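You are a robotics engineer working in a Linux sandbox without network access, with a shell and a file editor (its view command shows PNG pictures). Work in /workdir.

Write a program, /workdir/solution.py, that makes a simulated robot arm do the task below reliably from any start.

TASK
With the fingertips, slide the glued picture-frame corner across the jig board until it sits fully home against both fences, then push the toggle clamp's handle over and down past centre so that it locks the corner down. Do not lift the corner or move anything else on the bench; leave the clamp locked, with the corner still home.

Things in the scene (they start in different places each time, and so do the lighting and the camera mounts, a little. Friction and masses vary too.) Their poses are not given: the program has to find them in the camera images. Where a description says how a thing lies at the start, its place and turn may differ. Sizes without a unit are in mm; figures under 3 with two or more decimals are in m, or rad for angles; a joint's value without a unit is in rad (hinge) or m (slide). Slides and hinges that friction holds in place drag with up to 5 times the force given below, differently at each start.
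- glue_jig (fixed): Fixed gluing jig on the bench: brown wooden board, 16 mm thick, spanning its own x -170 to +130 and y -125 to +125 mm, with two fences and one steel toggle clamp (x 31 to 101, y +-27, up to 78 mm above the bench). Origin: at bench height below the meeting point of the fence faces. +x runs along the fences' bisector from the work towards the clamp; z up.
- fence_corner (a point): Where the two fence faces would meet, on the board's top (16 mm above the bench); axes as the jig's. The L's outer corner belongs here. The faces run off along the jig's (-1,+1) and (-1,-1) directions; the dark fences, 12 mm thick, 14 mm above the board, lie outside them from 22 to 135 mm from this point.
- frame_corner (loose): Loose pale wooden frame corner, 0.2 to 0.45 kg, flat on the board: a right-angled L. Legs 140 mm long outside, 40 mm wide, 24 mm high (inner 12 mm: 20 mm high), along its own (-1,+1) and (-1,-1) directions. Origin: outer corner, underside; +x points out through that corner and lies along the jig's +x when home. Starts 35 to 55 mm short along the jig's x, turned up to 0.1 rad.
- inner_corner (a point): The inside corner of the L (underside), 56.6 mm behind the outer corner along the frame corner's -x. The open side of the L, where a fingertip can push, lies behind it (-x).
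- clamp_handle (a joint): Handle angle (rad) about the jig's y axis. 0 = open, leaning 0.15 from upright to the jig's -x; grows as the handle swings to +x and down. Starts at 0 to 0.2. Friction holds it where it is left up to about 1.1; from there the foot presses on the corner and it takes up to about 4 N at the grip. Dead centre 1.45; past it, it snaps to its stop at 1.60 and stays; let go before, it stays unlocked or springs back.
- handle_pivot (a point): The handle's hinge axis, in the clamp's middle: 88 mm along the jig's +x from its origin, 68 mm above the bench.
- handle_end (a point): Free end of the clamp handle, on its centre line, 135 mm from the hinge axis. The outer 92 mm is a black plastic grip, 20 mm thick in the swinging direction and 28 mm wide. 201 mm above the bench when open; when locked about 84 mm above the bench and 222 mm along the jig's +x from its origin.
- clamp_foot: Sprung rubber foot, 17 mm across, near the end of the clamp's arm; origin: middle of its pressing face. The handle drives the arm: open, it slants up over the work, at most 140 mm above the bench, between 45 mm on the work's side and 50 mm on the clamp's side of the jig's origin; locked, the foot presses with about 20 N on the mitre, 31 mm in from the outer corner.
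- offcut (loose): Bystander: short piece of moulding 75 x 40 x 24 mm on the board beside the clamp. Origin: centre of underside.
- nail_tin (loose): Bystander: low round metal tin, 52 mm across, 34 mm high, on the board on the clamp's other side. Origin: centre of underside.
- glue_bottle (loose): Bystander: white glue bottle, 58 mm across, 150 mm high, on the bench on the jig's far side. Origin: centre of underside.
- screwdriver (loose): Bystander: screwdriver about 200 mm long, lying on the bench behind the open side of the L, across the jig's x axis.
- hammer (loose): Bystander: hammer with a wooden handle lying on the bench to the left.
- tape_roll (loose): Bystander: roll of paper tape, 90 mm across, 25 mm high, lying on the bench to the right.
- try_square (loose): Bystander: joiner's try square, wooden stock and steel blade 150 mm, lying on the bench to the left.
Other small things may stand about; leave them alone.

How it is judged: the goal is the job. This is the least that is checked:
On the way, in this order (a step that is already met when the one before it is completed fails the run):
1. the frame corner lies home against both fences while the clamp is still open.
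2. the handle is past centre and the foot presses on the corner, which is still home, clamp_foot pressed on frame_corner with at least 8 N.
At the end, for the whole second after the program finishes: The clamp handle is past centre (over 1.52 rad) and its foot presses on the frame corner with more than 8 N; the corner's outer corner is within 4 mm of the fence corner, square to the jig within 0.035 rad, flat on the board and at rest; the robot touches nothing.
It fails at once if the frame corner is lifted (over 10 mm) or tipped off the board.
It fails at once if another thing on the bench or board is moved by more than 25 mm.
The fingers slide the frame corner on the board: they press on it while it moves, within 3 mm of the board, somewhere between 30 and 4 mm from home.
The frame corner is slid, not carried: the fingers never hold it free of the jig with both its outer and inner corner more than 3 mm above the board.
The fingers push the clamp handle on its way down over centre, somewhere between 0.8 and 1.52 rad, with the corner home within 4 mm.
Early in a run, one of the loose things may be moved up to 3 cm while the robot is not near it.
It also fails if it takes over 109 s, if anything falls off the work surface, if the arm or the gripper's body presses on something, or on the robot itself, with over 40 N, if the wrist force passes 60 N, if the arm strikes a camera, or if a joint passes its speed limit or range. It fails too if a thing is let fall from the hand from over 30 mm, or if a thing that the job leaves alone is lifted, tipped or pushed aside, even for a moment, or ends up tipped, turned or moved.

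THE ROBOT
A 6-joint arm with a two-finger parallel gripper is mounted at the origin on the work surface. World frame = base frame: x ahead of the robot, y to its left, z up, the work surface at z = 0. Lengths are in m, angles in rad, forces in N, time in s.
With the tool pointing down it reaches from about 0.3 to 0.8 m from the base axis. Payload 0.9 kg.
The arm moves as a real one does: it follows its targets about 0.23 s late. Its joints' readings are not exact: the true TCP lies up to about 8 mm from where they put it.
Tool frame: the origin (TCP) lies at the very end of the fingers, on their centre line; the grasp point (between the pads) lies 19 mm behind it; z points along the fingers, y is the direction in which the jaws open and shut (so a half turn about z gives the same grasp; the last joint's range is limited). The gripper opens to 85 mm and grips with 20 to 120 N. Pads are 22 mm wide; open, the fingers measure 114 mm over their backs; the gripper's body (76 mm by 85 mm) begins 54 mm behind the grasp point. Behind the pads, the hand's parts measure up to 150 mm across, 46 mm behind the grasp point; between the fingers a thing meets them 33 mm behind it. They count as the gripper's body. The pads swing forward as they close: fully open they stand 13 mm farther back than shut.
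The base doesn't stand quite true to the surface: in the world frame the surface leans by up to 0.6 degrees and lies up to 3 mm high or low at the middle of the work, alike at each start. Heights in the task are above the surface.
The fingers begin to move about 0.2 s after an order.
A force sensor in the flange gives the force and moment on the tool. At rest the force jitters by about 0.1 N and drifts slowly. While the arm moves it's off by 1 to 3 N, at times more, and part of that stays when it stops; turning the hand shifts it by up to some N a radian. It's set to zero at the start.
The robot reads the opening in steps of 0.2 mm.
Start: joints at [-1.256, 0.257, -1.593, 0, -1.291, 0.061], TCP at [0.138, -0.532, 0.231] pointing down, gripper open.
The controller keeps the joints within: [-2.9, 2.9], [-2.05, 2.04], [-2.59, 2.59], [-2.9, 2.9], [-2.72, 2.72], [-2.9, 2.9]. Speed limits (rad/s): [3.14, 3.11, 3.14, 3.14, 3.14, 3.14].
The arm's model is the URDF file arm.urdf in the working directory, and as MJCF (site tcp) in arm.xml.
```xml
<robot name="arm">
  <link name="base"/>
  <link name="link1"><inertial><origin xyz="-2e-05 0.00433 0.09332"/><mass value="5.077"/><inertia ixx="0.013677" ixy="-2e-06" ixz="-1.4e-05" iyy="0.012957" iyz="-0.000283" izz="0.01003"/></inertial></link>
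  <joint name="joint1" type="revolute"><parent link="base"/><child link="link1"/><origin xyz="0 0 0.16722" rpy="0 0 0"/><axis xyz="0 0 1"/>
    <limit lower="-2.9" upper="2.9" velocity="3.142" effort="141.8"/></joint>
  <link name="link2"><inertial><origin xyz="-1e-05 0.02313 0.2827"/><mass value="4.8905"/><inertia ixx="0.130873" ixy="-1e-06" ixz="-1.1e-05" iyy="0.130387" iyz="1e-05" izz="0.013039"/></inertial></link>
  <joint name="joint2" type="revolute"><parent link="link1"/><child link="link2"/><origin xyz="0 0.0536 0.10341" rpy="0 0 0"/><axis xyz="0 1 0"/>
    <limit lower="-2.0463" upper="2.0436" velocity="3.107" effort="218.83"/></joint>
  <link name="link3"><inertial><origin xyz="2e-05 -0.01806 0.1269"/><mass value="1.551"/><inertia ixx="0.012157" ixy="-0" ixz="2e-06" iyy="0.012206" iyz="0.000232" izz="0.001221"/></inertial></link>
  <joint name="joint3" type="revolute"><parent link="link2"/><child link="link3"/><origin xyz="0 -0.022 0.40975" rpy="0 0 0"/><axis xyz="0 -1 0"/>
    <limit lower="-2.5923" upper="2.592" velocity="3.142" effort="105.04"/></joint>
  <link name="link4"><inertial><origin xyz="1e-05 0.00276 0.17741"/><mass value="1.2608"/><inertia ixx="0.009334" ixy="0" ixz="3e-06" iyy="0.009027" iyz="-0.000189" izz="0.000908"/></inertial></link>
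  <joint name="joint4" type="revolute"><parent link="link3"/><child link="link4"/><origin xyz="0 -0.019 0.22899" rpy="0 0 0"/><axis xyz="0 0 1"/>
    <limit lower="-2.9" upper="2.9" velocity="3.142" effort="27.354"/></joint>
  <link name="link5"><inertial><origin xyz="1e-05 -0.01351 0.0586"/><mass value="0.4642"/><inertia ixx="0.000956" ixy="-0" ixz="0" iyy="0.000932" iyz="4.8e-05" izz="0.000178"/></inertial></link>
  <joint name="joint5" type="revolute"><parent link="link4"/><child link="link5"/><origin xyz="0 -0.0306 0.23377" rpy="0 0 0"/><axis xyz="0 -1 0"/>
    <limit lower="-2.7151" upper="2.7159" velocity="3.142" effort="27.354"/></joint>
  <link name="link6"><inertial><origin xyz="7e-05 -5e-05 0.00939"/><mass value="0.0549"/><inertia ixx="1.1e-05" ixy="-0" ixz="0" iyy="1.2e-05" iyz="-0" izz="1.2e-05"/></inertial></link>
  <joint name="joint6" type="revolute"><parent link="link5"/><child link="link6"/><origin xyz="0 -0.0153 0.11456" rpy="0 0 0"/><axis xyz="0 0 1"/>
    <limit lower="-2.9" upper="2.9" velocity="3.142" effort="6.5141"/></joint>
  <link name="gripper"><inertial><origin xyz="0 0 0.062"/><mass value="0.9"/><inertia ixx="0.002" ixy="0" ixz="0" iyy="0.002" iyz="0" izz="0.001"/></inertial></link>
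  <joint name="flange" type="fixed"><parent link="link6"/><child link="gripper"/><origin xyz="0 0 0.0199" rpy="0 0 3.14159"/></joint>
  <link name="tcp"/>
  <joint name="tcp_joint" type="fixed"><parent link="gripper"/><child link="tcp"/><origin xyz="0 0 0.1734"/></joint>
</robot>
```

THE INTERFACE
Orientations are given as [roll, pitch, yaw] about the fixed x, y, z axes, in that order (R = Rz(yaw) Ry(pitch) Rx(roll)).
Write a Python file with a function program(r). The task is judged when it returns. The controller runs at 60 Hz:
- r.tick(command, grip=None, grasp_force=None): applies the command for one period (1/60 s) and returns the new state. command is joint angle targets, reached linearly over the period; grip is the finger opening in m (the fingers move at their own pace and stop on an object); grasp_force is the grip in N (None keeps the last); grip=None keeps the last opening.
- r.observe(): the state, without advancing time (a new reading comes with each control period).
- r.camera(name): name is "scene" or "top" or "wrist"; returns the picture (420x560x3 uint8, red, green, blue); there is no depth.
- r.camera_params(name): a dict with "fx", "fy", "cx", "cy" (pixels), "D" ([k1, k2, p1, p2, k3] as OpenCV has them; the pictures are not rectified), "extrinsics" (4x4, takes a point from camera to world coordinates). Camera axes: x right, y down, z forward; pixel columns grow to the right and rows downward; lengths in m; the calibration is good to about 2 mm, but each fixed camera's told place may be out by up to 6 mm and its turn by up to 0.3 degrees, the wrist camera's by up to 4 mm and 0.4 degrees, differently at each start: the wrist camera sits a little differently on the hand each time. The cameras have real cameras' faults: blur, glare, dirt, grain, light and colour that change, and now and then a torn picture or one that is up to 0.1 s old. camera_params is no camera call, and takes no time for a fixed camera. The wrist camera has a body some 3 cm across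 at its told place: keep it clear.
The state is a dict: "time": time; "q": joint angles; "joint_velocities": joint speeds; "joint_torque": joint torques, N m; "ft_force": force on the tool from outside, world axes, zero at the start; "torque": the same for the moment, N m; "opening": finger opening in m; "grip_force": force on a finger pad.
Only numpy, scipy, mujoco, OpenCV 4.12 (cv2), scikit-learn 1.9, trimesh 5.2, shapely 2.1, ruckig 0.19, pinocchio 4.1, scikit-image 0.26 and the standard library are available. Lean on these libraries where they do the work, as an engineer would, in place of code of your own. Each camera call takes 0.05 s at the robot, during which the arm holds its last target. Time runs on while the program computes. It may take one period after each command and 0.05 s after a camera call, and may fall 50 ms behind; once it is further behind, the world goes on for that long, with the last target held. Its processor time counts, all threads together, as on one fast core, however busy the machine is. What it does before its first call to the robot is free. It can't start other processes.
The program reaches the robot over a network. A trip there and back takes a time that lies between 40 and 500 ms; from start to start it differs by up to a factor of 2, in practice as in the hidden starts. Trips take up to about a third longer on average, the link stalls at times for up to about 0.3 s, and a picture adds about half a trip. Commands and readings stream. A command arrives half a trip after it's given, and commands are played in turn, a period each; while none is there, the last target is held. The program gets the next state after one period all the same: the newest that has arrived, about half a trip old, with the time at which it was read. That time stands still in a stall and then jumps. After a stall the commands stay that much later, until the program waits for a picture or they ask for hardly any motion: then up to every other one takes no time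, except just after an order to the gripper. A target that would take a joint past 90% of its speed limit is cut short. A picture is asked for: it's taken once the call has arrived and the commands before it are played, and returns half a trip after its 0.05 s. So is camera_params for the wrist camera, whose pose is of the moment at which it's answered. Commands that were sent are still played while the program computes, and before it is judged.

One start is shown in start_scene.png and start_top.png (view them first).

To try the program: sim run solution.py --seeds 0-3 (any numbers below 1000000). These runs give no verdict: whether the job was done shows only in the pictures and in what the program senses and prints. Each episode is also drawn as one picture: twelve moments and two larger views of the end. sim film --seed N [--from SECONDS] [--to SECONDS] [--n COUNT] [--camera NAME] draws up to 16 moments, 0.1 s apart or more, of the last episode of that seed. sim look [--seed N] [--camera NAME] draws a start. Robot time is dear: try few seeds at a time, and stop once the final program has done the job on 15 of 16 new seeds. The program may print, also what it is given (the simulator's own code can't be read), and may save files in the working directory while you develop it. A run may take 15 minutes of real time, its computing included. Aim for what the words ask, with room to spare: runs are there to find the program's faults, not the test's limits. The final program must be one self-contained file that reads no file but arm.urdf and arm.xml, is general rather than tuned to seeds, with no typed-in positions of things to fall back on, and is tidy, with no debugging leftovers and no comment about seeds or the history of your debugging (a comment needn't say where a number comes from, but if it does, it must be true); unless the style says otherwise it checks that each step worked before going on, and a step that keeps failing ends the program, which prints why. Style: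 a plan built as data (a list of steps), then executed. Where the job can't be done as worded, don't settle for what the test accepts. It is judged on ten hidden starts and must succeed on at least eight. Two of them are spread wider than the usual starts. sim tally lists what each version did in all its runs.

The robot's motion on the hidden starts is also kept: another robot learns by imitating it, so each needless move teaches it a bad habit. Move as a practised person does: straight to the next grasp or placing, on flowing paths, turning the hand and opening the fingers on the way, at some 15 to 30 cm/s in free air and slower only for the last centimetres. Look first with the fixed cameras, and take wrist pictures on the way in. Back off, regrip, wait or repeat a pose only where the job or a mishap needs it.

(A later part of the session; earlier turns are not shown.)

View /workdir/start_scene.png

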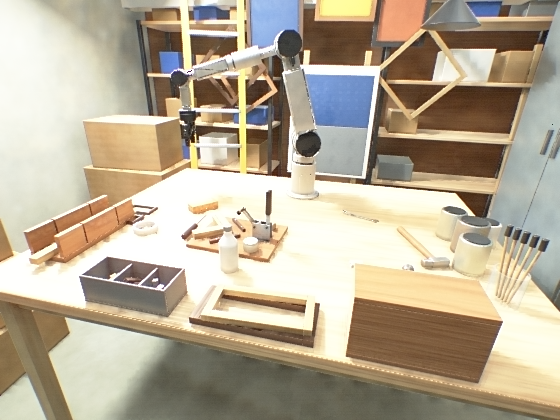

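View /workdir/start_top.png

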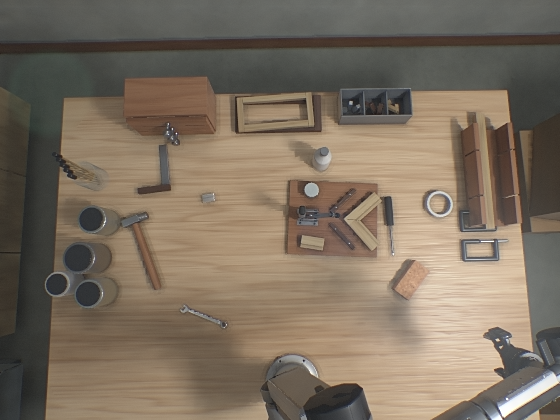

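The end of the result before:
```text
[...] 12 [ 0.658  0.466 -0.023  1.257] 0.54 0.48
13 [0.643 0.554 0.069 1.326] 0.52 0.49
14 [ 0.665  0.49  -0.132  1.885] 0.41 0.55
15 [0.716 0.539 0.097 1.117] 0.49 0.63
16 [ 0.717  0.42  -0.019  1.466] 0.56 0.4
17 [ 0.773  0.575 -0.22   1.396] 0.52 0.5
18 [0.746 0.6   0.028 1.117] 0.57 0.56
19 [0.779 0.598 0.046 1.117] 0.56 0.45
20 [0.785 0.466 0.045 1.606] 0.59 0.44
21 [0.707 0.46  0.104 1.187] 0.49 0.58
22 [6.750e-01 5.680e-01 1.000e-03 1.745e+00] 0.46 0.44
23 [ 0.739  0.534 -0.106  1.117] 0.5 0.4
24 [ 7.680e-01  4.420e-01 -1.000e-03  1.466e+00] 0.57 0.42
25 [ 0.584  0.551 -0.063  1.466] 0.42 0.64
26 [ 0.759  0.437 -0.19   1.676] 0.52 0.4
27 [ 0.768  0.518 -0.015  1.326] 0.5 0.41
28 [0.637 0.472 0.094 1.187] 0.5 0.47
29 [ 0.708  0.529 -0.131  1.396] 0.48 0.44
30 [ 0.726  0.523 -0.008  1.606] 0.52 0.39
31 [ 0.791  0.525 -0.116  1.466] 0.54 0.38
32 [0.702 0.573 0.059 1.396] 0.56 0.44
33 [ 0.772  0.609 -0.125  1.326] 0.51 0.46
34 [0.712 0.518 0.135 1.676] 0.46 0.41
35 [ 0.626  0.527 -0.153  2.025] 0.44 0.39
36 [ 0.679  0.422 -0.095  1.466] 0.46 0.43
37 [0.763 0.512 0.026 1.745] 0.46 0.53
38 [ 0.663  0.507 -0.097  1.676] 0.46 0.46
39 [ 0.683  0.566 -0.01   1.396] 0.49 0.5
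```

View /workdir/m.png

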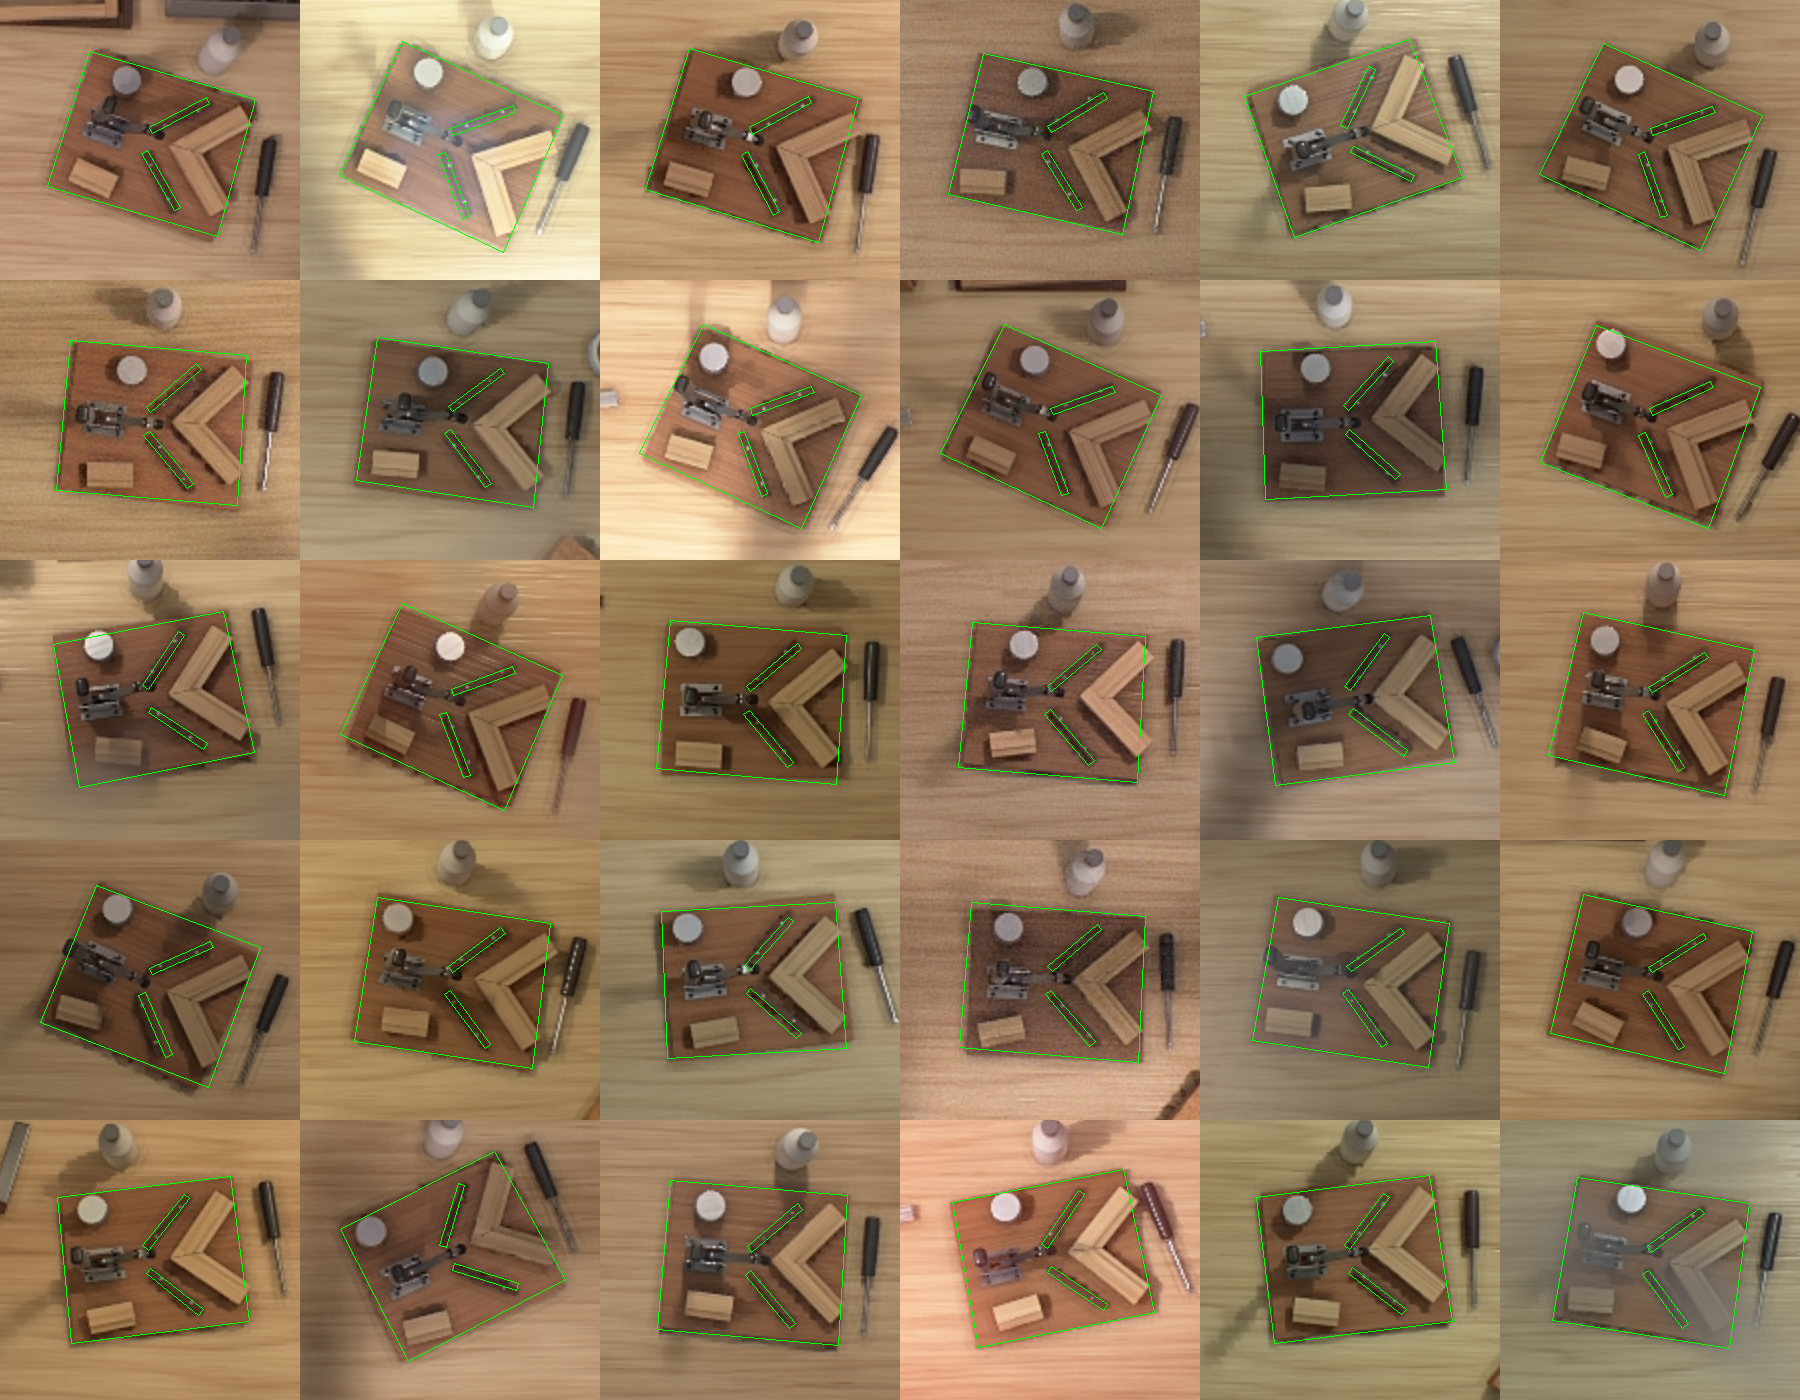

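```bash
cd /workdir; cat > dev/mot.py <<'E'
import mujoco
from scipy.spatial.transform import Slerp
class Arm:
    def __init__(s):
        s.m=mujoco.MjModel.from_xml_path('arm.xml');s.d=mujoco.MjData(s.m)
    def fk(s,q):
        s.d.qpos[:]=q;mujoco.mj_kinematics(s.m,s.d)
        T=np.eye(4);T[:3,:3]=s.d.site_xmat[0].reshape(3,3);T[:3,3]=s.d.site_xpos[0];return T
    def ik(s,T,q):
        q=q.copy();J=np.zeros((6,6))
        for _ in range(20):
            C=s.fk(q);e=np.r_[T[:3,3]-C[:3,3],cv2.Rodrigues(T[:3,:3]@C[:3,:3].T)[0].ravel()]
            if abs(e).max()<2e-5:break
            mujoco.mj_comPos(s.m,s.d);mujoco.mj_jacSite(s.m,s.d,J[:3],J[3:],0)
            q+=np.linalg.solve(J,e)
        return q
def hand(J,p,tilt=.35):
    c,s=np.cos(tilt),np.sin(tilt)
    T=np.eye(4);T[:3,:3]=np.array([[c,0,s],[0,-1,0],[s,0,-c]]);T[:3,3]=p;return J@T
E
cat dev/vis.py dev/mot.py > dev/ex1.py; cat >> dev/ex1.py <<'E'
import pickle
def program(r):
    A=Arm();log=[];pics=[]
    st={'q':r.observe()['q'].copy()}
    def tick(T,grip=0.):
        st['q']=A.ik(T,st['q']);s=r.tick(st['q'],grip);log.append((T[:3,3].copy(),A.fk(s['q'])[:3,3],s));return s
    def move(T,dur,grip=0.):
        C=A.fk(st['q']);sl=Slerp([0,1],Rotation.from_matrix([C[:3,:3],T[:3,:3]]))
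        for u in np.linspace(0,1,int(dur*60)):
            u=np.clip(u**3*(10-15*u+6*u*u),0,1);X=np.eye(4);X[:3,:3]=sl(u).as_matrix();X[:3,3]=C[:3,3]*(1-u)+T[:3,3]*u;tick(X,grip)
        for _ in range(25):tick(T,grip)
    def snap(): pics.append((r.camera('wrist'),st['q'].copy(),r.observe()))
    wp=r.camera_params('wrist');q0=r.observe()['q'];snap()
    top=r.camera('top'),r.camera_params('top')
    b,_=find_jig(*top);J=planar(*b[1:])
    move(hand(J,[-.14,0,.14]),2.8);snap()
    move(hand(J,[-.15,0,.04]),1.2);snap()
    f0=r.observe()['ft_force'];z=.04
    while z>0:
        z-=.005/60;s=tick(hand(J,[-.15,0,z]))
        if s['ft_force'][2]-f0[2]>3:break
    for _ in range(50):tick(hand(J,[-.15,0,z]))
    snap()
    move(hand(J,[-.15,0,z+.008]),.5);z+=.008
    f0=r.observe()['ft_force'];x=-.15
    while x<-.06:
        x+=(.03 if x<-.09 else .005)/60;s=tick(hand(J,[x,0,z]))
        if (s['ft_force']-f0)@J[:3,0]<-9:break
    for _ in range(50):tick(hand(J,[x,0,z]))
    snap();print(x,z)
    move(hand(J,[x-.02,0,.06]),1);snap()
    move(hand(J,[-.08,0,.16]),1);snap()
    move(hand(J,[0.02,0,.18]),1);snap()
    pickle.dump(dict(log=log,pics=pics,top=top,wp=wp,q0=q0,J=J),open('/workdir/data/ex1_%03d.pkl'%(b[1]*1000),'wb'))
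E
sim run dev/ex1.py --seeds 0-2; ls data/ex1* pics
```

```text
seed 0: ran (30.72 s, 0.38 s of it while the program computed)
  peaks (forces smoothed over 0.04 s; joint_speed as a share of its limit): {'wrist_N': 34.24, 'joint_speed': 0.39}
  printed:
    -0.07141666666666556 0.024083333333333345
seed 1: ran (28.3 s, 0.47 s of it while the program computed)
  peaks (forces smoothed over 0.04 s; joint_speed as a share of its limit): {'wrist_N': 31.28, 'joint_speed': 0.81}
  printed:
    -0.08941666666666657 0.023750000000000007
seed 2: ran (30.44 s, 0.32 s of it while the program computed)
  peaks (forces smoothed over 0.04 s; joint_speed as a share of its limit): {'wrist_N': 31.05, 'joint_speed': 0.37}
  printed:
    -0.06499999999999853 0.024666666666666687
seed 0 drawn, picture: /workdir/pics/film_5_0.png
seed 1 drawn, picture: /workdir/pics/film_5_1.png
seed 2 drawn, picture: /workdir/pics/film_5_2.png
3 run
data/ex1_504.pkl
data/ex1_542.pkl
data/ex1_575.pkl

pics:
film_5_0.png
film_5_1.png
film_5_2.png
look_1.png
look_2.png
look_3.png
look_4.png
look_5.png
look_6.png
look_7.png
```

```bash
cd /workdir; cat > dev/t3.py <<'E'
import pickle,glob,numpy as np,cv2
rows=[]
for f in sorted(glob.glob('data/ex1*')):
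    d=pickle.load(open(f,'rb'));J=d['J'];Ji=np.linalg.inv(J)
    rows.append(np.vstack([d['pics'][i][0] for i in (1,4,6,7)]))
    print(f,len(d['log']))
    for i,(c,m,s) in enumerate(d['log']):
        F=Ji[:3,:3]@s['ft_force']
        c=Ji[:3,:3]@c+Ji[:3,3];m=Ji[:3,:3]@m+Ji[:3,3]
        if (c[2]<.035 and i%12==0) or i%60==0: print(i,round(s['time'],2),(c*1e3).round(1),(m*1e3).round(1),F.round(1),round(s['opening'],4))
cv2.imwrite('m.png',np.hstack(rows)[...,::-1])
E
python dev/t3.py
```

View /workdir/m.png

View /workdir/pics/film_5_0.png

```text
data/ex1_504.pkl 1330
0 2.03 [-581.3  124.5  230.7] [-581.3  124.5  230.7] [ 0.2 -0.1  0. ] 0.0854
60 2.98 [-471.1   93.4  208.1] [-578.   124.2  230.1] [-0.4  0.1  0. ] 0.0401
120 4.03 [-201.5   17.4  152.7] [-384.2   67.7  190.6] [-4.8  5.7  0.5] 0.0
180 5.03 [-140.   -0.  140.] [-159.6    7.4  145. ] [-10.5   1.2  -2.2] 0.0
240 6.7 [-147.8    0.    61.7] [-139.8   -0.2  138.2] [-10.5   0.8  -1.4] 0.0
300 8.37 [-150.     0.    39.1] [-150.   -0.   40.] [-10.8   1.   -1.8] 0.0
360 9.35 [-150.     0.    34.1] [-150.     0.    37.5] [-10.8   0.9  -1.7] 0.0
372 9.57 [-150.     0.    33.1] [-150.     0.    36.5] [-10.9   0.9  -1.6] 0.0
384 9.77 [-150.     0.    32.1] [-149.9    0.    35.5] [-11.1   1.3  -1.6] 0.0
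396 9.97 [-150.     0.    31.1] [-150.1   -0.    34.5] [-11.4   1.4  -1.9] 0.0
408 10.13 [-150.     0.    30.1] [-150.1    0.    33.7] [-10.9   0.8  -1.8] 0.0
420 10.33 [-150.     0.    29.1] [-150.1   -0.    32.7] [-10.9   0.8  -1.8] 0.0
432 10.56 [-150.     0.    28.1] [-150.1    0.    31.5] [-10.8   1.3  -1.5] 0.0
444 10.75 [-150.     0.    27.1] [-150.1   -0.    30.6] [-11.    1.3  -1.4] 0.0
456 10.96 [-150.     0.    26.1] [-150.1    0.    29.5] [-10.7   1.   -1.9] 0.0
468 11.17 [-150.     0.    25.1] [-150.    -0.    28.5] [-11.    1.6  -1.9] 0.0
480 11.33 [-150.     0.    24.1] [-150.     0.    27.7] [-11.2   1.5  -2. ] 0.0
492 11.56 [-150.     0.    23.1] [-150.    -0.    26.5] [-11.1   1.3  -1.7] 0.0
504 11.77 [-150.     0.    22.1] [-150.    -0.    25.5] [-11.1   1.1  -1.8] 0.0
516 11.96 [-150.     0.    21.1] [-150.     0.    24.5] [-10.6   0.6  -1.9] 0.0
528 12.13 [-150.     0.    20.1] [-150.    -0.    23.7] [-10.9   1.   -2.1] 0.0
540 12.34 [-150.     0.    19.1] [-150.    -0.    22.6] [-10.7   1.1  -1.8] 0.0
552 12.57 [-150.     0.    18.1] [-149.9   -0.    21.5] [-10.3   1.2  -1.9] 0.0
564 12.75 [-150.     0.    17.1] [-149.9   -0.    20.6] [-10.9   1.3  -1.5] 0.0
576 12.97 [-150.     0.    16.1] [-149.9   -0.    19.6] [-11.3   1.    1.4] -0.0
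588 13.14 [-150.     0.    16.1] [-149.9   -0.    19.3] [-12.1   2.1   9.5] -0.0
600 13.37 [-150.     0.    16.1] [-1.499e+02 -1.000e-01  1.910e+01] [-13.4   4.   20.3] -0.0
612 13.53 [-150.     0.    16.1] [-1.499e+02 -1.000e-01  1.900e+01] [-14.3   5.2  28. ] -0.0
624 13.77 [-150.     0.    16.1] [-1.499e+02 -1.000e-01  1.890e+01] [-14.7   6.   31.7] -0.0
636 14.62 [-150.     0.    17.5] [-1.499e+02 -1.000e-01  1.890e+01] [-14.8   6.   32.1] -0.0
648 14.82 [-150.    0.   23.] [-1.499e+02 -1.000e-01  1.890e+01] [-14.8   6.   32.1] -0.0
660 15.01 [-150.     0.    24.1] [-1.499e+02 -1.000e-01  1.890e+01] [-14.9   6.2  32.1] -0.0
672 15.23 [-150.     0.    24.1] [-1.499e+02 -1.000e-01  1.890e+01] [-15.2   5.7  32. ] -0.0
684 15.39 [-148.5   -0.    24.1] [-1.498e+02 -1.000e-01  1.920e+01] [-14.4   3.9  14.8] -0.0
696 15.62 [-142.5    0.    24.1] [-149.9    0.6   20.6] [-10.4   0.6  -2. ] 0.0
708 15.82 [-136.5   -0.    24.1] [-150.2    0.4   22.9] [-10.6   1.1  -2.3] 0.0
720 16.03 [-130.5    0.    24.1] [-1.495e+02  1.000e-01  2.380e+01] [-10.8   0.9  -1.9] 0.0
732 16.22 [-124.5   -0.    24.1] [-145.3    0.3   24.4] [-11.2   1.1  -1.9] 0.0
744 16.39 [-118.5   -0.    24.1] [-140.6    0.4   24.1] [-11.9   1.4  -1.8] 0.0
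756 16.63 [-112.5    0.    24.1] [-1.329e+02  1.000e-01  2.410e+01] [-10.9   1.2  -2.1] 0.0
768 16.81 [-106.5   -0.    24.1] [-1.277e+02  1.000e-01  2.410e+01] [-10.8   1.3  -2. ] 0.0
780 17.02 [-100.5    0.    24.1] [-121.8    0.    24.1] [-11.2   1.1  -1.7] 0.0
792 17.23 [-94.5  -0.   24.1] [-1.155e+02 -1.000e-01  2.410e+01] [-13.    0.9  -1.7] 0.0
804 17.41 [-89.7  -0.   24.1] [-110.2   -0.    24.1] [-12.5   0.9  -2.3] 0.0
816 17.62 [-88.7  -0.   24.1] [-103.6   -0.    24.1] [-12.    1.4  -2.5] 0.0
828 17.82 [-87.7  -0.   24.1] [-97.6  -0.   24.1] [-12.1   0.9  -1.6] 0.0
840 18.02 [-86.7   0.   24.1] [-92.    0.   24.1] [-12.1   1.   -1.5] 0.0
852 18.2 [-85.7  -0.   24.1] [-89.7   0.   24.1] [-12.6   1.2  -2. ] 0.0
864 18.39 [-84.7  -0.   24.1] [-88.7   0.   24.1] [-13.    1.1  -1.3] -0.0
876 18.61 [-83.7  -0.   24.1] [-87.4   0.   24.1] [-12.9   1.4  -1.4] -0.0
888 18.82 [-82.7  -0.   24.1] [-86.3  -0.   24.1] [-12.3   1.6  -1.5] -0.0
900 19.02 [-81.7   0.   24.1] [-85.3   0.   24.1] [-12.9   1.   -1.8] -0.0
912 19.23 [-80.7  -0.   24.1] [-84.2  -0.   24.1] [-12.8   1.5  -1.2] -0.0
924 19.41 [-79.7  -0.   24.1] [-83.6  -0.2  24.1] [-13.9   1.1  -1.7] 0.0
936 19.63 [-78.7  -0.   24.1] [-82.4  -0.2  24.1] [-13.4   0.9  -1.6] 0.0
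948 19.78 [-77.7  -0.   24.1] [-81.6  -0.   24.1] [-13.9   0.5  -1.2] 0.0
960 20.02 [-76.7  -0.   24.1] [-80.3   0.   24.1] [-14.1   0.9  -1.4] 0.0
972 20.21 [-75.7  -0.   24.1] [-79.4   0.   24.1] [-14.2   1.   -1.6] 0.0
984 20.41 [-74.7  -0.   24.1] [-78.3  -0.1  24.1] [-14.3   1.1  -1.8] 0.0
996 20.61 [-73.7  -0.   24.1] [-77.4  -0.1  24.1] [-14.4   0.3  -1.7] 0.0
1008 20.83 [-72.7  -0.   24.1] [-76.3   0.   24.1] [-16.    0.7  -1. ] 0.0
1020 21.02 [-71.7   0.   24.1] [-76.   -0.2  24. ] [-21.7   2.2  -0.3] -0.0
1032 21.18 [-71.4   0.   24.1] [-75.8  -0.3  23.9] [-26.    2.8   1.9] -0.0
1044 21.43 [-71.4   0.   24.1] [-75.7  -0.4  23.9] [-29.7   3.4   2.4] -0.0
1056 21.62 [-71.4   0.   24.1] [-75.6  -0.4  23.9] [-33.7   4.3   3.7] -0.0
1068 21.77 [-71.4   0.   24.1] [-75.6  -0.5  23.9] [-35.4   4.6   4.2] -0.0
1080 22.7 [-71.5   0.   24.3] [-75.5  -0.5  23.9] [-35.8   4.9   4.4] -0.0
1092 22.87 [-74.4   0.   29.4] [-75.5  -0.5  23.9] [-35.6   4.6   4.6] -0.0
1140 23.67 [-91.4  -0.   60. ] [-75.3   2.6  35.3] [-10.8   2.7  -2.6] -0.0
1200 25.53 [-82.2   0.  140.7] [-91.4   0.1  60.4] [-10.9   1.2  -2.1] 0.0
1260 27.23 [-69.2   0.  162.2] [-80.   0. 160.] [-11.    1.2  -2.5] 0.0
1320 28.2 [ 20.  -0. 180.] [-19.    0.2 172.3] [-11.2   1.8  -2.3] 0.0
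data/ex1_542.pkl 1400
0 1.55 [-635.2  180.1  230.7] [-635.2  180.1  230.7] [ 0.1 -0.1  0.2] 0.0854
60 2.55 [-511.5  135.1  208.1] [-621.1  175.3  228.1] [-1.   0.7  0.4] 0.0162
120 3.55 [-209.    25.1  152.6] [-384.1   86.9  185.3] [2.1 0.3 0.1] 0.0
180 4.57 [-140.    0.  140.] [-151.7    5.3  143.1] [1.6 2.  0.1] 0.0
240 6.12 [-147.8    0.    61.7] [-139.9   -1.7  135.5] [0.7 2.2 1. ] 0.0
300 7.72 [-150.     0.    39.1] [-150.    -0.    40.1] [0.9 2.7 0.4] 0.0
360 8.74 [-150.     0.    34.1] [-150.    -0.    36.9] [0.7 2.3 0.1] 0.0
372 8.93 [-150.     0.    33.1] [-150.     0.    35.9] [0.8 2.1 0.4] 0.0
384 9.14 [-150.     0.    32.1] [-149.9    0.    34.9] [0.6 2.1 0.4] 0.0
396 9.34 [-150.     0.    31.1] [-150.1   -0.    33.9] [0.7 2.4 0.6] 0.0
408 9.53 [-150.     0.    30.1] [-150.1   -0.    33. ] [0.2 2.6 0.4] 0.0
420 9.73 [-150.     0.    29.1] [-150.1   -0.    32. ] [0.3 2.5 0.5] 0.0
432 9.94 [-150.     0.    28.1] [-150.1   -0.    31. ] [0.2 2.5 0.5] 0.0
444 10.14 [-150.     0.    27.1] [-150.1   -0.    30.2] [0.7 2.5 0.3] 0.0
456 10.32 [-150.     0.    26.1] [-150.1   -0.    29.4] [0.5 2.2 0.1] 0.0
468 10.52 [-150.     0.    25.1] [-150.1   -0.    28.4] [0.7 2.4 0.1] 0.0
480 10.7 [-150.     0.    24.1] [-150.    -0.    27.5] [1.2 2.2 0.4] 0.0
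492 10.94 [-150.     0.    23.1] [-150.     0.    26.3] [0.4 2.4 0.4] 0.0
504 11.13 [-150.     0.    22.1] [-150.    -0.    25.3] [0.6 2.3 0.5] 0.0
516 11.32 [-150.     0.    21.1] [-150.     0.    24.4] [0.4 2.6 0.6] 0.0
528 11.52 [-150.     0.    20.1] [-150.     0.    23.4] [0.5 2.2 0.5] 0.0
540 11.74 [-150.     0.    19.1] [-150.     0.    22.3] [0.6 2.6 0.7] 0.0
552 11.94 [-150.     0.    18.1] [-150.     0.    21.3] [0.5 2.1 0.8] 0.0
564 12.13 [-150.     0.    17.1] [-149.9    0.    20.3] [0.8 2.2 0.2] 0.0
576 12.32 [-150.     0.    16.7] [-149.9   -0.    19.9] [-0.7  3.4  8.5] -0.0
588 12.53 [-150.     0.    16.7] [-1.499e+02 -1.000e-01  1.960e+01] [-2.2  4.9 17.5] -0.0
600 12.72 [-150.     0.    16.7] [-1.499e+02 -1.000e-01  1.950e+01] [-3.1  6.  26.5] -0.0
612 12.93 [-150.     0.    16.7] [-1.499e+02 -1.000e-01  1.940e+01] [-3.9  7.2 30.2] -0.0
624 13.72 [-150.     0.    16.8] [-1.499e+02 -1.000e-01  1.940e+01] [-3.7  7.3 30.8] -0.0
636 13.88 [-150.     0.    21.4] [-1.499e+02 -1.000e-01  1.940e+01] [-3.5  7.3 30.8] -0.0
648 14.12 [-150.     0.    24.7] [-1.499e+02 -1.000e-01  1.940e+01] [-3.6  7.4 30.8] -0.0
660 14.29 [-150.     0.    24.7] [-1.499e+02 -1.000e-01  1.940e+01] [-3.9  7.3 30.8] -0.0
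672 14.49 [-150.     0.    24.7] [-1.498e+02 -1.000e-01  1.990e+01] [-2.4  3.9  7.9] -0.0
684 14.7 [-145.     0.    24.7] [-149.9    0.6   21.4] [0.8 2.2 0.4] 0.0
696 14.9 [-139.     0.    24.7] [-150.2    0.4   23.5] [0.8 2.5 0.3] 0.0
708 15.1 [-133.     0.    24.7] [-150.     0.2   24.3] [0.8 3.4 0.3] 0.0
720 15.31 [-127.     0.    24.7] [-145.1    0.3   25. ] [0.7 2.8 0.7] 0.0
732 15.52 [-121.     0.    24.7] [-139.1    0.2   24.8] [0.2 2.7 0.7] 0.0
744 15.72 [-115.     0.    24.7] [-1.328e+02  1.000e-01  2.470e+01] [0.5 2.1 0.4] 0.0
756 15.92 [-109.     0.    24.7] [-126.8    0.    24.7] [1.3 3.  0.6] 0.0
768 16.11 [-103.     0.    24.7] [-121.3   -0.    24.7] [-0.6  3.2  0.5] 0.0
780 16.3 [-97.   -0.   24.7] [-115.4   -0.    24.7] [-0.1  2.1  0.6] 0.0
792 16.52 [-91.   -0.   24.7] [-108.8   -0.    24.7] [-0.8  2.1  0.5] 0.0
804 16.72 [-89.2   0.   24.7] [-102.8   -0.    24.7] [-0.9  2.5  0.4] 0.0
816 16.79 [-88.2  -0.   24.7] [-100.6   -0.    24.7] [-1.   2.5  0.2] 0.0
828 17.12 [-87.2  -0.   24.7] [-91.6  -0.1  24.7] [-1.7  2.2  0.5] 0.0
840 17.32 [-86.2  -0.   24.7] [-90.   -0.1  24.7] [-1.5  2.4  0.4] 0.0
852 17.52 [-85.2  -0.   24.7] [-88.7  -0.1  24.7] [-1.6  2.4 -0. ] 0.0
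864 17.7 [-84.2  -0.   24.7] [-87.8  -0.   24.7] [-1.8  2.1 -0. ] 0.0
876 17.92 [-83.2   0.   24.7] [-86.7   0.   24.7] [-2.   2.3  0.6] 0.0
888 18.11 [-82.2   0.   24.7] [-85.7   0.   24.7] [-1.4  2.4  0.5] 0.0
900 18.32 [-81.2   0.   24.7] [-84.6   0.   24.7] [-1.4  2.2  1. ] 0.0
912 18.52 [-80.2   0.   24.7] [-83.6   0.1  24.7] [-1.1  2.5  0.4] 0.0
924 18.73 [-79.2   0.   24.7] [-82.6   0.1  24.6] [-1.4  2.2  0.7] 0.0
936 18.93 [-78.2   0.   24.7] [-81.6   0.1  24.6] [-1.5  2.3  0.3] 0.0
948 18.97 [-77.2   0.   24.7] [-81.4   0.1  24.6] [-1.1  2.4  0.5] 0.0
960 19.32 [-76.2   0.   24.7] [-79.6   0.2  24.6] [-1.4  2.6  0.6] 0.0
972 19.5 [-75.2   0.   24.7] [-78.8   0.2  24.6] [-1.4  2.1  0.3] 0.0
984 19.72 [-74.2   0.   24.7] [-77.7   0.2  24.6] [-1.8  2.1  0.6] 0.0
996 19.91 [-73.2   0.   24.7] [-76.8   0.3  24.6] [-1.8  2.3  0.1] 0.0
1008 20.11 [-72.2   0.   24.7] [-75.8   0.3  24.6] [-1.9  2.4  0.1] 0.0
1020 20.32 [-71.2   0.   24.7] [-74.8   0.4  24.6] [-2.   2.3  0.5] 0.0
1032 20.52 [-70.2   0.   24.7] [-73.8   0.4  24.6] [-2.4  2.4  0.2] 0.0
1044 20.73 [-69.2  -0.   24.7] [-72.8   0.4  24.6] [-2.1  2.1  0.2] 0.0
1056 20.92 [-68.2  -0.   24.7] [-71.8   0.5  24.6] [-2.3  2.2  0.4] 0.0
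1068 21.12 [-67.2  -0.   24.7] [-70.7   0.2  24.8] [-1.7  2.6 -0.4] 0.0
1080 21.31 [-66.2  -0.   24.7] [-69.7  -0.   24.9] [-3.5  2.8 -0.8] 0.0
1092 21.52 [-65.2  -0.   24.7] [-69.4  -0.2  24.9] [-9.2  3.7 -0.5] -0.0
1104 21.71 [-65.    0.   24.7] [-69.3  -0.3  24.8] [-12.7   4.1   0.6] -0.0
1116 21.93 [-65.    0.   24.7] [-69.2  -0.3  24.7] [-16.7   4.8   2.6] -0.0
1128 22.12 [-65.    0.   24.7] [-69.1  -0.4  24.6] [-20.3   5.3   5.1] -0.0
1140 22.32 [-65.    0.   24.7] [-69.   -0.4  24.6] [-21.9   5.6   6.3] -0.0
1152 23.07 [-65.3   0.   25.2] [-69.   -0.4  24.6] [-22.    5.7   6.3] -0.0
1164 23.27 [-68.9   0.   31.5] [-69.   -0.4  24.6] [-22.1   5.6   6.3] -0.0
1200 23.87 [-84.9   0.   59.9] [-68.2   1.5  31. ] [ 0.4  2.9 -1.1] -0.0
1260 25.43 [-82.4   0.  111.6] [-85.  -0.  60.] [0.5 2.5 0.3] 0.0
1320 26.98 [-79.5   0.  160.1] [-8.000e+01  1.000e-01  1.598e+02] [0.2 2.7 0.1] 0.0
1380 27.99 [ 20.   0. 180.] [-27.6   0.2 170.7] [ 0.9  1.9 -0. ] 0.0
data/ex1_575.pkl 1118
0 2.26 [-426.5  643.8  230.7] [-426.5  643.8  230.7] [0.1 0.1 0.3] 0.0854
60 3.29 [-355.   483.   208.1] [-423.7  638.1  230. ] [ 0.3 -0.2 -0.6] 0.0401
120 4.29 [-179.9   89.7  152.6] [-312.   380.1  195.4] [0.8 3.1 0.9] 0.0
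180 5.29 [-140.    0.  140.] [-184.8   95.2  153.7] [2.6 5.8 0. ] 0.0
240 7.12 [-147.8    0.    61.7] [-144.5    8.1  141.1] [3.  5.3 0.3] 0.0
300 8.96 [-150.     0.    39.1] [-149.4   -0.3   49.6] [3.4 5.3 0.1] 0.0
360 9.97 [-150.     0.    34.1] [-1.498e+02 -1.000e-01  4.240e+01] [ 3.3  5.2 -0.2] 0.0
372 10.18 [-150.     0.    33.1] [-1.499e+02 -1.000e-01  4.040e+01] [3.1 4.8 0.4] 0.0
384 10.37 [-150.     0.    32.1] [-149.9   -0.    38.9] [2.9 5.  0.2] 0.0
396 10.57 [-150.     0.    31.1] [-150.    -0.    37.5] [ 3.2  4.8 -0.1] 0.0
408 10.77 [-150.     0.    30.1] [-150.    -0.    36.3] [ 2.9  4.9 -0. ] 0.0
420 10.91 [-150.     0.    29.1] [-150.    -0.    35.4] [3.  4.5 0.3] 0.0
432 11.18 [-150.     0.    28.1] [-150.   -0.   34.] [3.  4.8 0.1] 0.0
444 11.37 [-150.     0.    27.1] [-150.   -0.   33.] [3.  4.6 0.2] 0.0
456 11.57 [-150.     0.    26.1] [-150.    -0.    31.9] [ 2.8  4.9 -0.2] 0.0
468 11.72 [-150.     0.    25.1] [-150.     0.    31.2] [2.6 5.  0. ] 0.0
480 11.95 [-150.     0.    24.1] [-150.   -0.   30.] [2.7 5.1 0.2] 0.0
492 12.12 [-150.     0.    23.1] [-150.    -0.    29.1] [ 2.6  4.7 -0.1] 0.0
504 12.38 [-150.     0.    22.1] [-150.     0.    27.8] [2.8 5.1 0. ] 0.0
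516 12.55 [-150.     0.    21.1] [-150.   -0.   27.] [3.  4.9 0.6] 0.0
528 12.77 [-150.     0.    20.1] [-150.    -0.    25.9] [3.1 5.5 0.7] 0.0
540 12.96 [-150.     0.    19.1] [-150.    -0.    24.9] [3.2 4.8 0.5] 0.0
552 13.15 [-150.     0.    18.1] [-150.   -0.   24.] [3.2 5.2 0.4] 0.0
564 13.34 [-150.     0.    17.1] [-150.    0.   23.] [3.2 4.7 0.4] 0.0
576 13.57 [-150.     0.    16.1] [-150.    -0.    21.9] [3.  4.9 1.8] -0.0
588 13.77 [-150.     0.    15.8] [-1.50e+02 -1.00e-01  2.15e+01] [3.1 5.7 6.7] -0.0
600 13.97 [-150.     0.    15.8] [-1.501e+02 -1.000e-01  2.130e+01] [ 2.8  6.4 12. ] -0.0
612 14.14 [-150.     0.    15.8] [-1.501e+02 -1.000e-01  2.110e+01] [ 3.1  7.5 16.2] -0.0
624 14.33 [-150.     0.    15.8] [-1.501e+02 -1.000e-01  2.100e+01] [ 2.6  8.2 21.1] -0.0
636 15.38 [-150.     0.    16.1] [-1.502e+02 -1.000e-01  2.070e+01] [ 2.8  9.9 30.8] -0.0
648 15.53 [-150.    0.   21.] [-1.502e+02 -1.000e-01  2.070e+01] [ 2.9  9.8 30.7] -0.0
660 15.78 [-150.     0.    23.8] [-1.502e+02 -1.000e-01  2.070e+01] [ 2.9 10.1 30.7] -0.0
672 15.99 [-150.     0.    23.8] [-1.502e+02 -1.000e-01  2.070e+01] [ 2.7  9.8 30.9] -0.0
684 16.16 [-150.     0.    23.8] [-1.502e+02 -1.000e-01  2.070e+01] [ 2.8  9.8 30.8] -0.0
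696 16.35 [-144.5    0.    23.8] [-1.502e+02 -1.000e-01  2.070e+01] [ 2.8  9.9 30.9] -0.0
708 16.57 [-138.5    0.    23.8] [-150.1   -0.    20.7] [ 2.4  9.  30.5] -0.0
720 16.77 [-132.5    0.    23.8] [-150.1   -0.    20.8] [ 2.2  7.6 25.3] -0.0
732 16.98 [-126.5    0.    23.8] [-150.1   -0.    21. ] [ 2.8  7.  19.5] -0.0
744 17.18 [-120.5    0.    23.8] [-1.50e+02  1.00e-01  2.13e+01] [ 2.3  3.1 11.3] -0.0
756 17.36 [-114.5    0.    23.8] [-1.496e+02  1.000e-01  2.140e+01] [-4.2  3.6  9.1] 0.0
768 17.57 [-108.5    0.    23.8] [-146.4    0.6   21.4] [-3.3  4.8  8.7] 0.0
780 17.78 [-102.5    0.    23.8] [-141.6    1.1   21.4] [-2.7  4.5  8.9] 0.0
792 17.95 [-96.5   0.   23.8] [-137.2    1.3   21.3] [-5.8  5.3  7.3] 0.0
804 18.19 [-90.5   0.   23.8] [-130.3    1.3   21.3] [-2.9  5.   9.1] 0.0
816 18.38 [-89.4   0.   23.8] [-125.     1.3   21.3] [-6.   5.2  7.2] 0.0
828 18.52 [-89.4   0.   23.8] [-120.9    1.3   21.3] [-4.   5.6  7.8] 0.0
840 18.79 [-89.4   0.   23.8] [-113.     1.2   21.2] [-3.6  5.5  7.4] 0.0
852 18.98 [-89.4   0.   23.8] [-107.4    1.2   21.2] [-3.3  5.5  7.3] 0.0
864 20.02 [-89.4   0.   23.8] [-96.2   1.2  21.1] [-4.7  5.4  6.2] 0.0
876 20.16 [-90.9   0.   26.5] [-96.2   1.2  21.1] [-4.6  5.4  6.3] 0.0
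900 20.62 [-104.     0.    50.2] [-96.2   1.2  21.1] [-4.9  5.4  6.1] 0.0
960 22.46 [-107.6    0.    66. ] [-1.069e+02 -1.000e-01  5.540e+01] [ 2.7  4.9 -0.3] -0.0
1020 23.45 [-80.   0. 160.] [-106.     0.5   75. ] [ 3.2  5.2 -0.3] 0.0
1080 25.27 [ 13.9   0.  178.8] [-83.2  -0.6 148.9] [ 2.4  4.7 -0.2] 0.0
```

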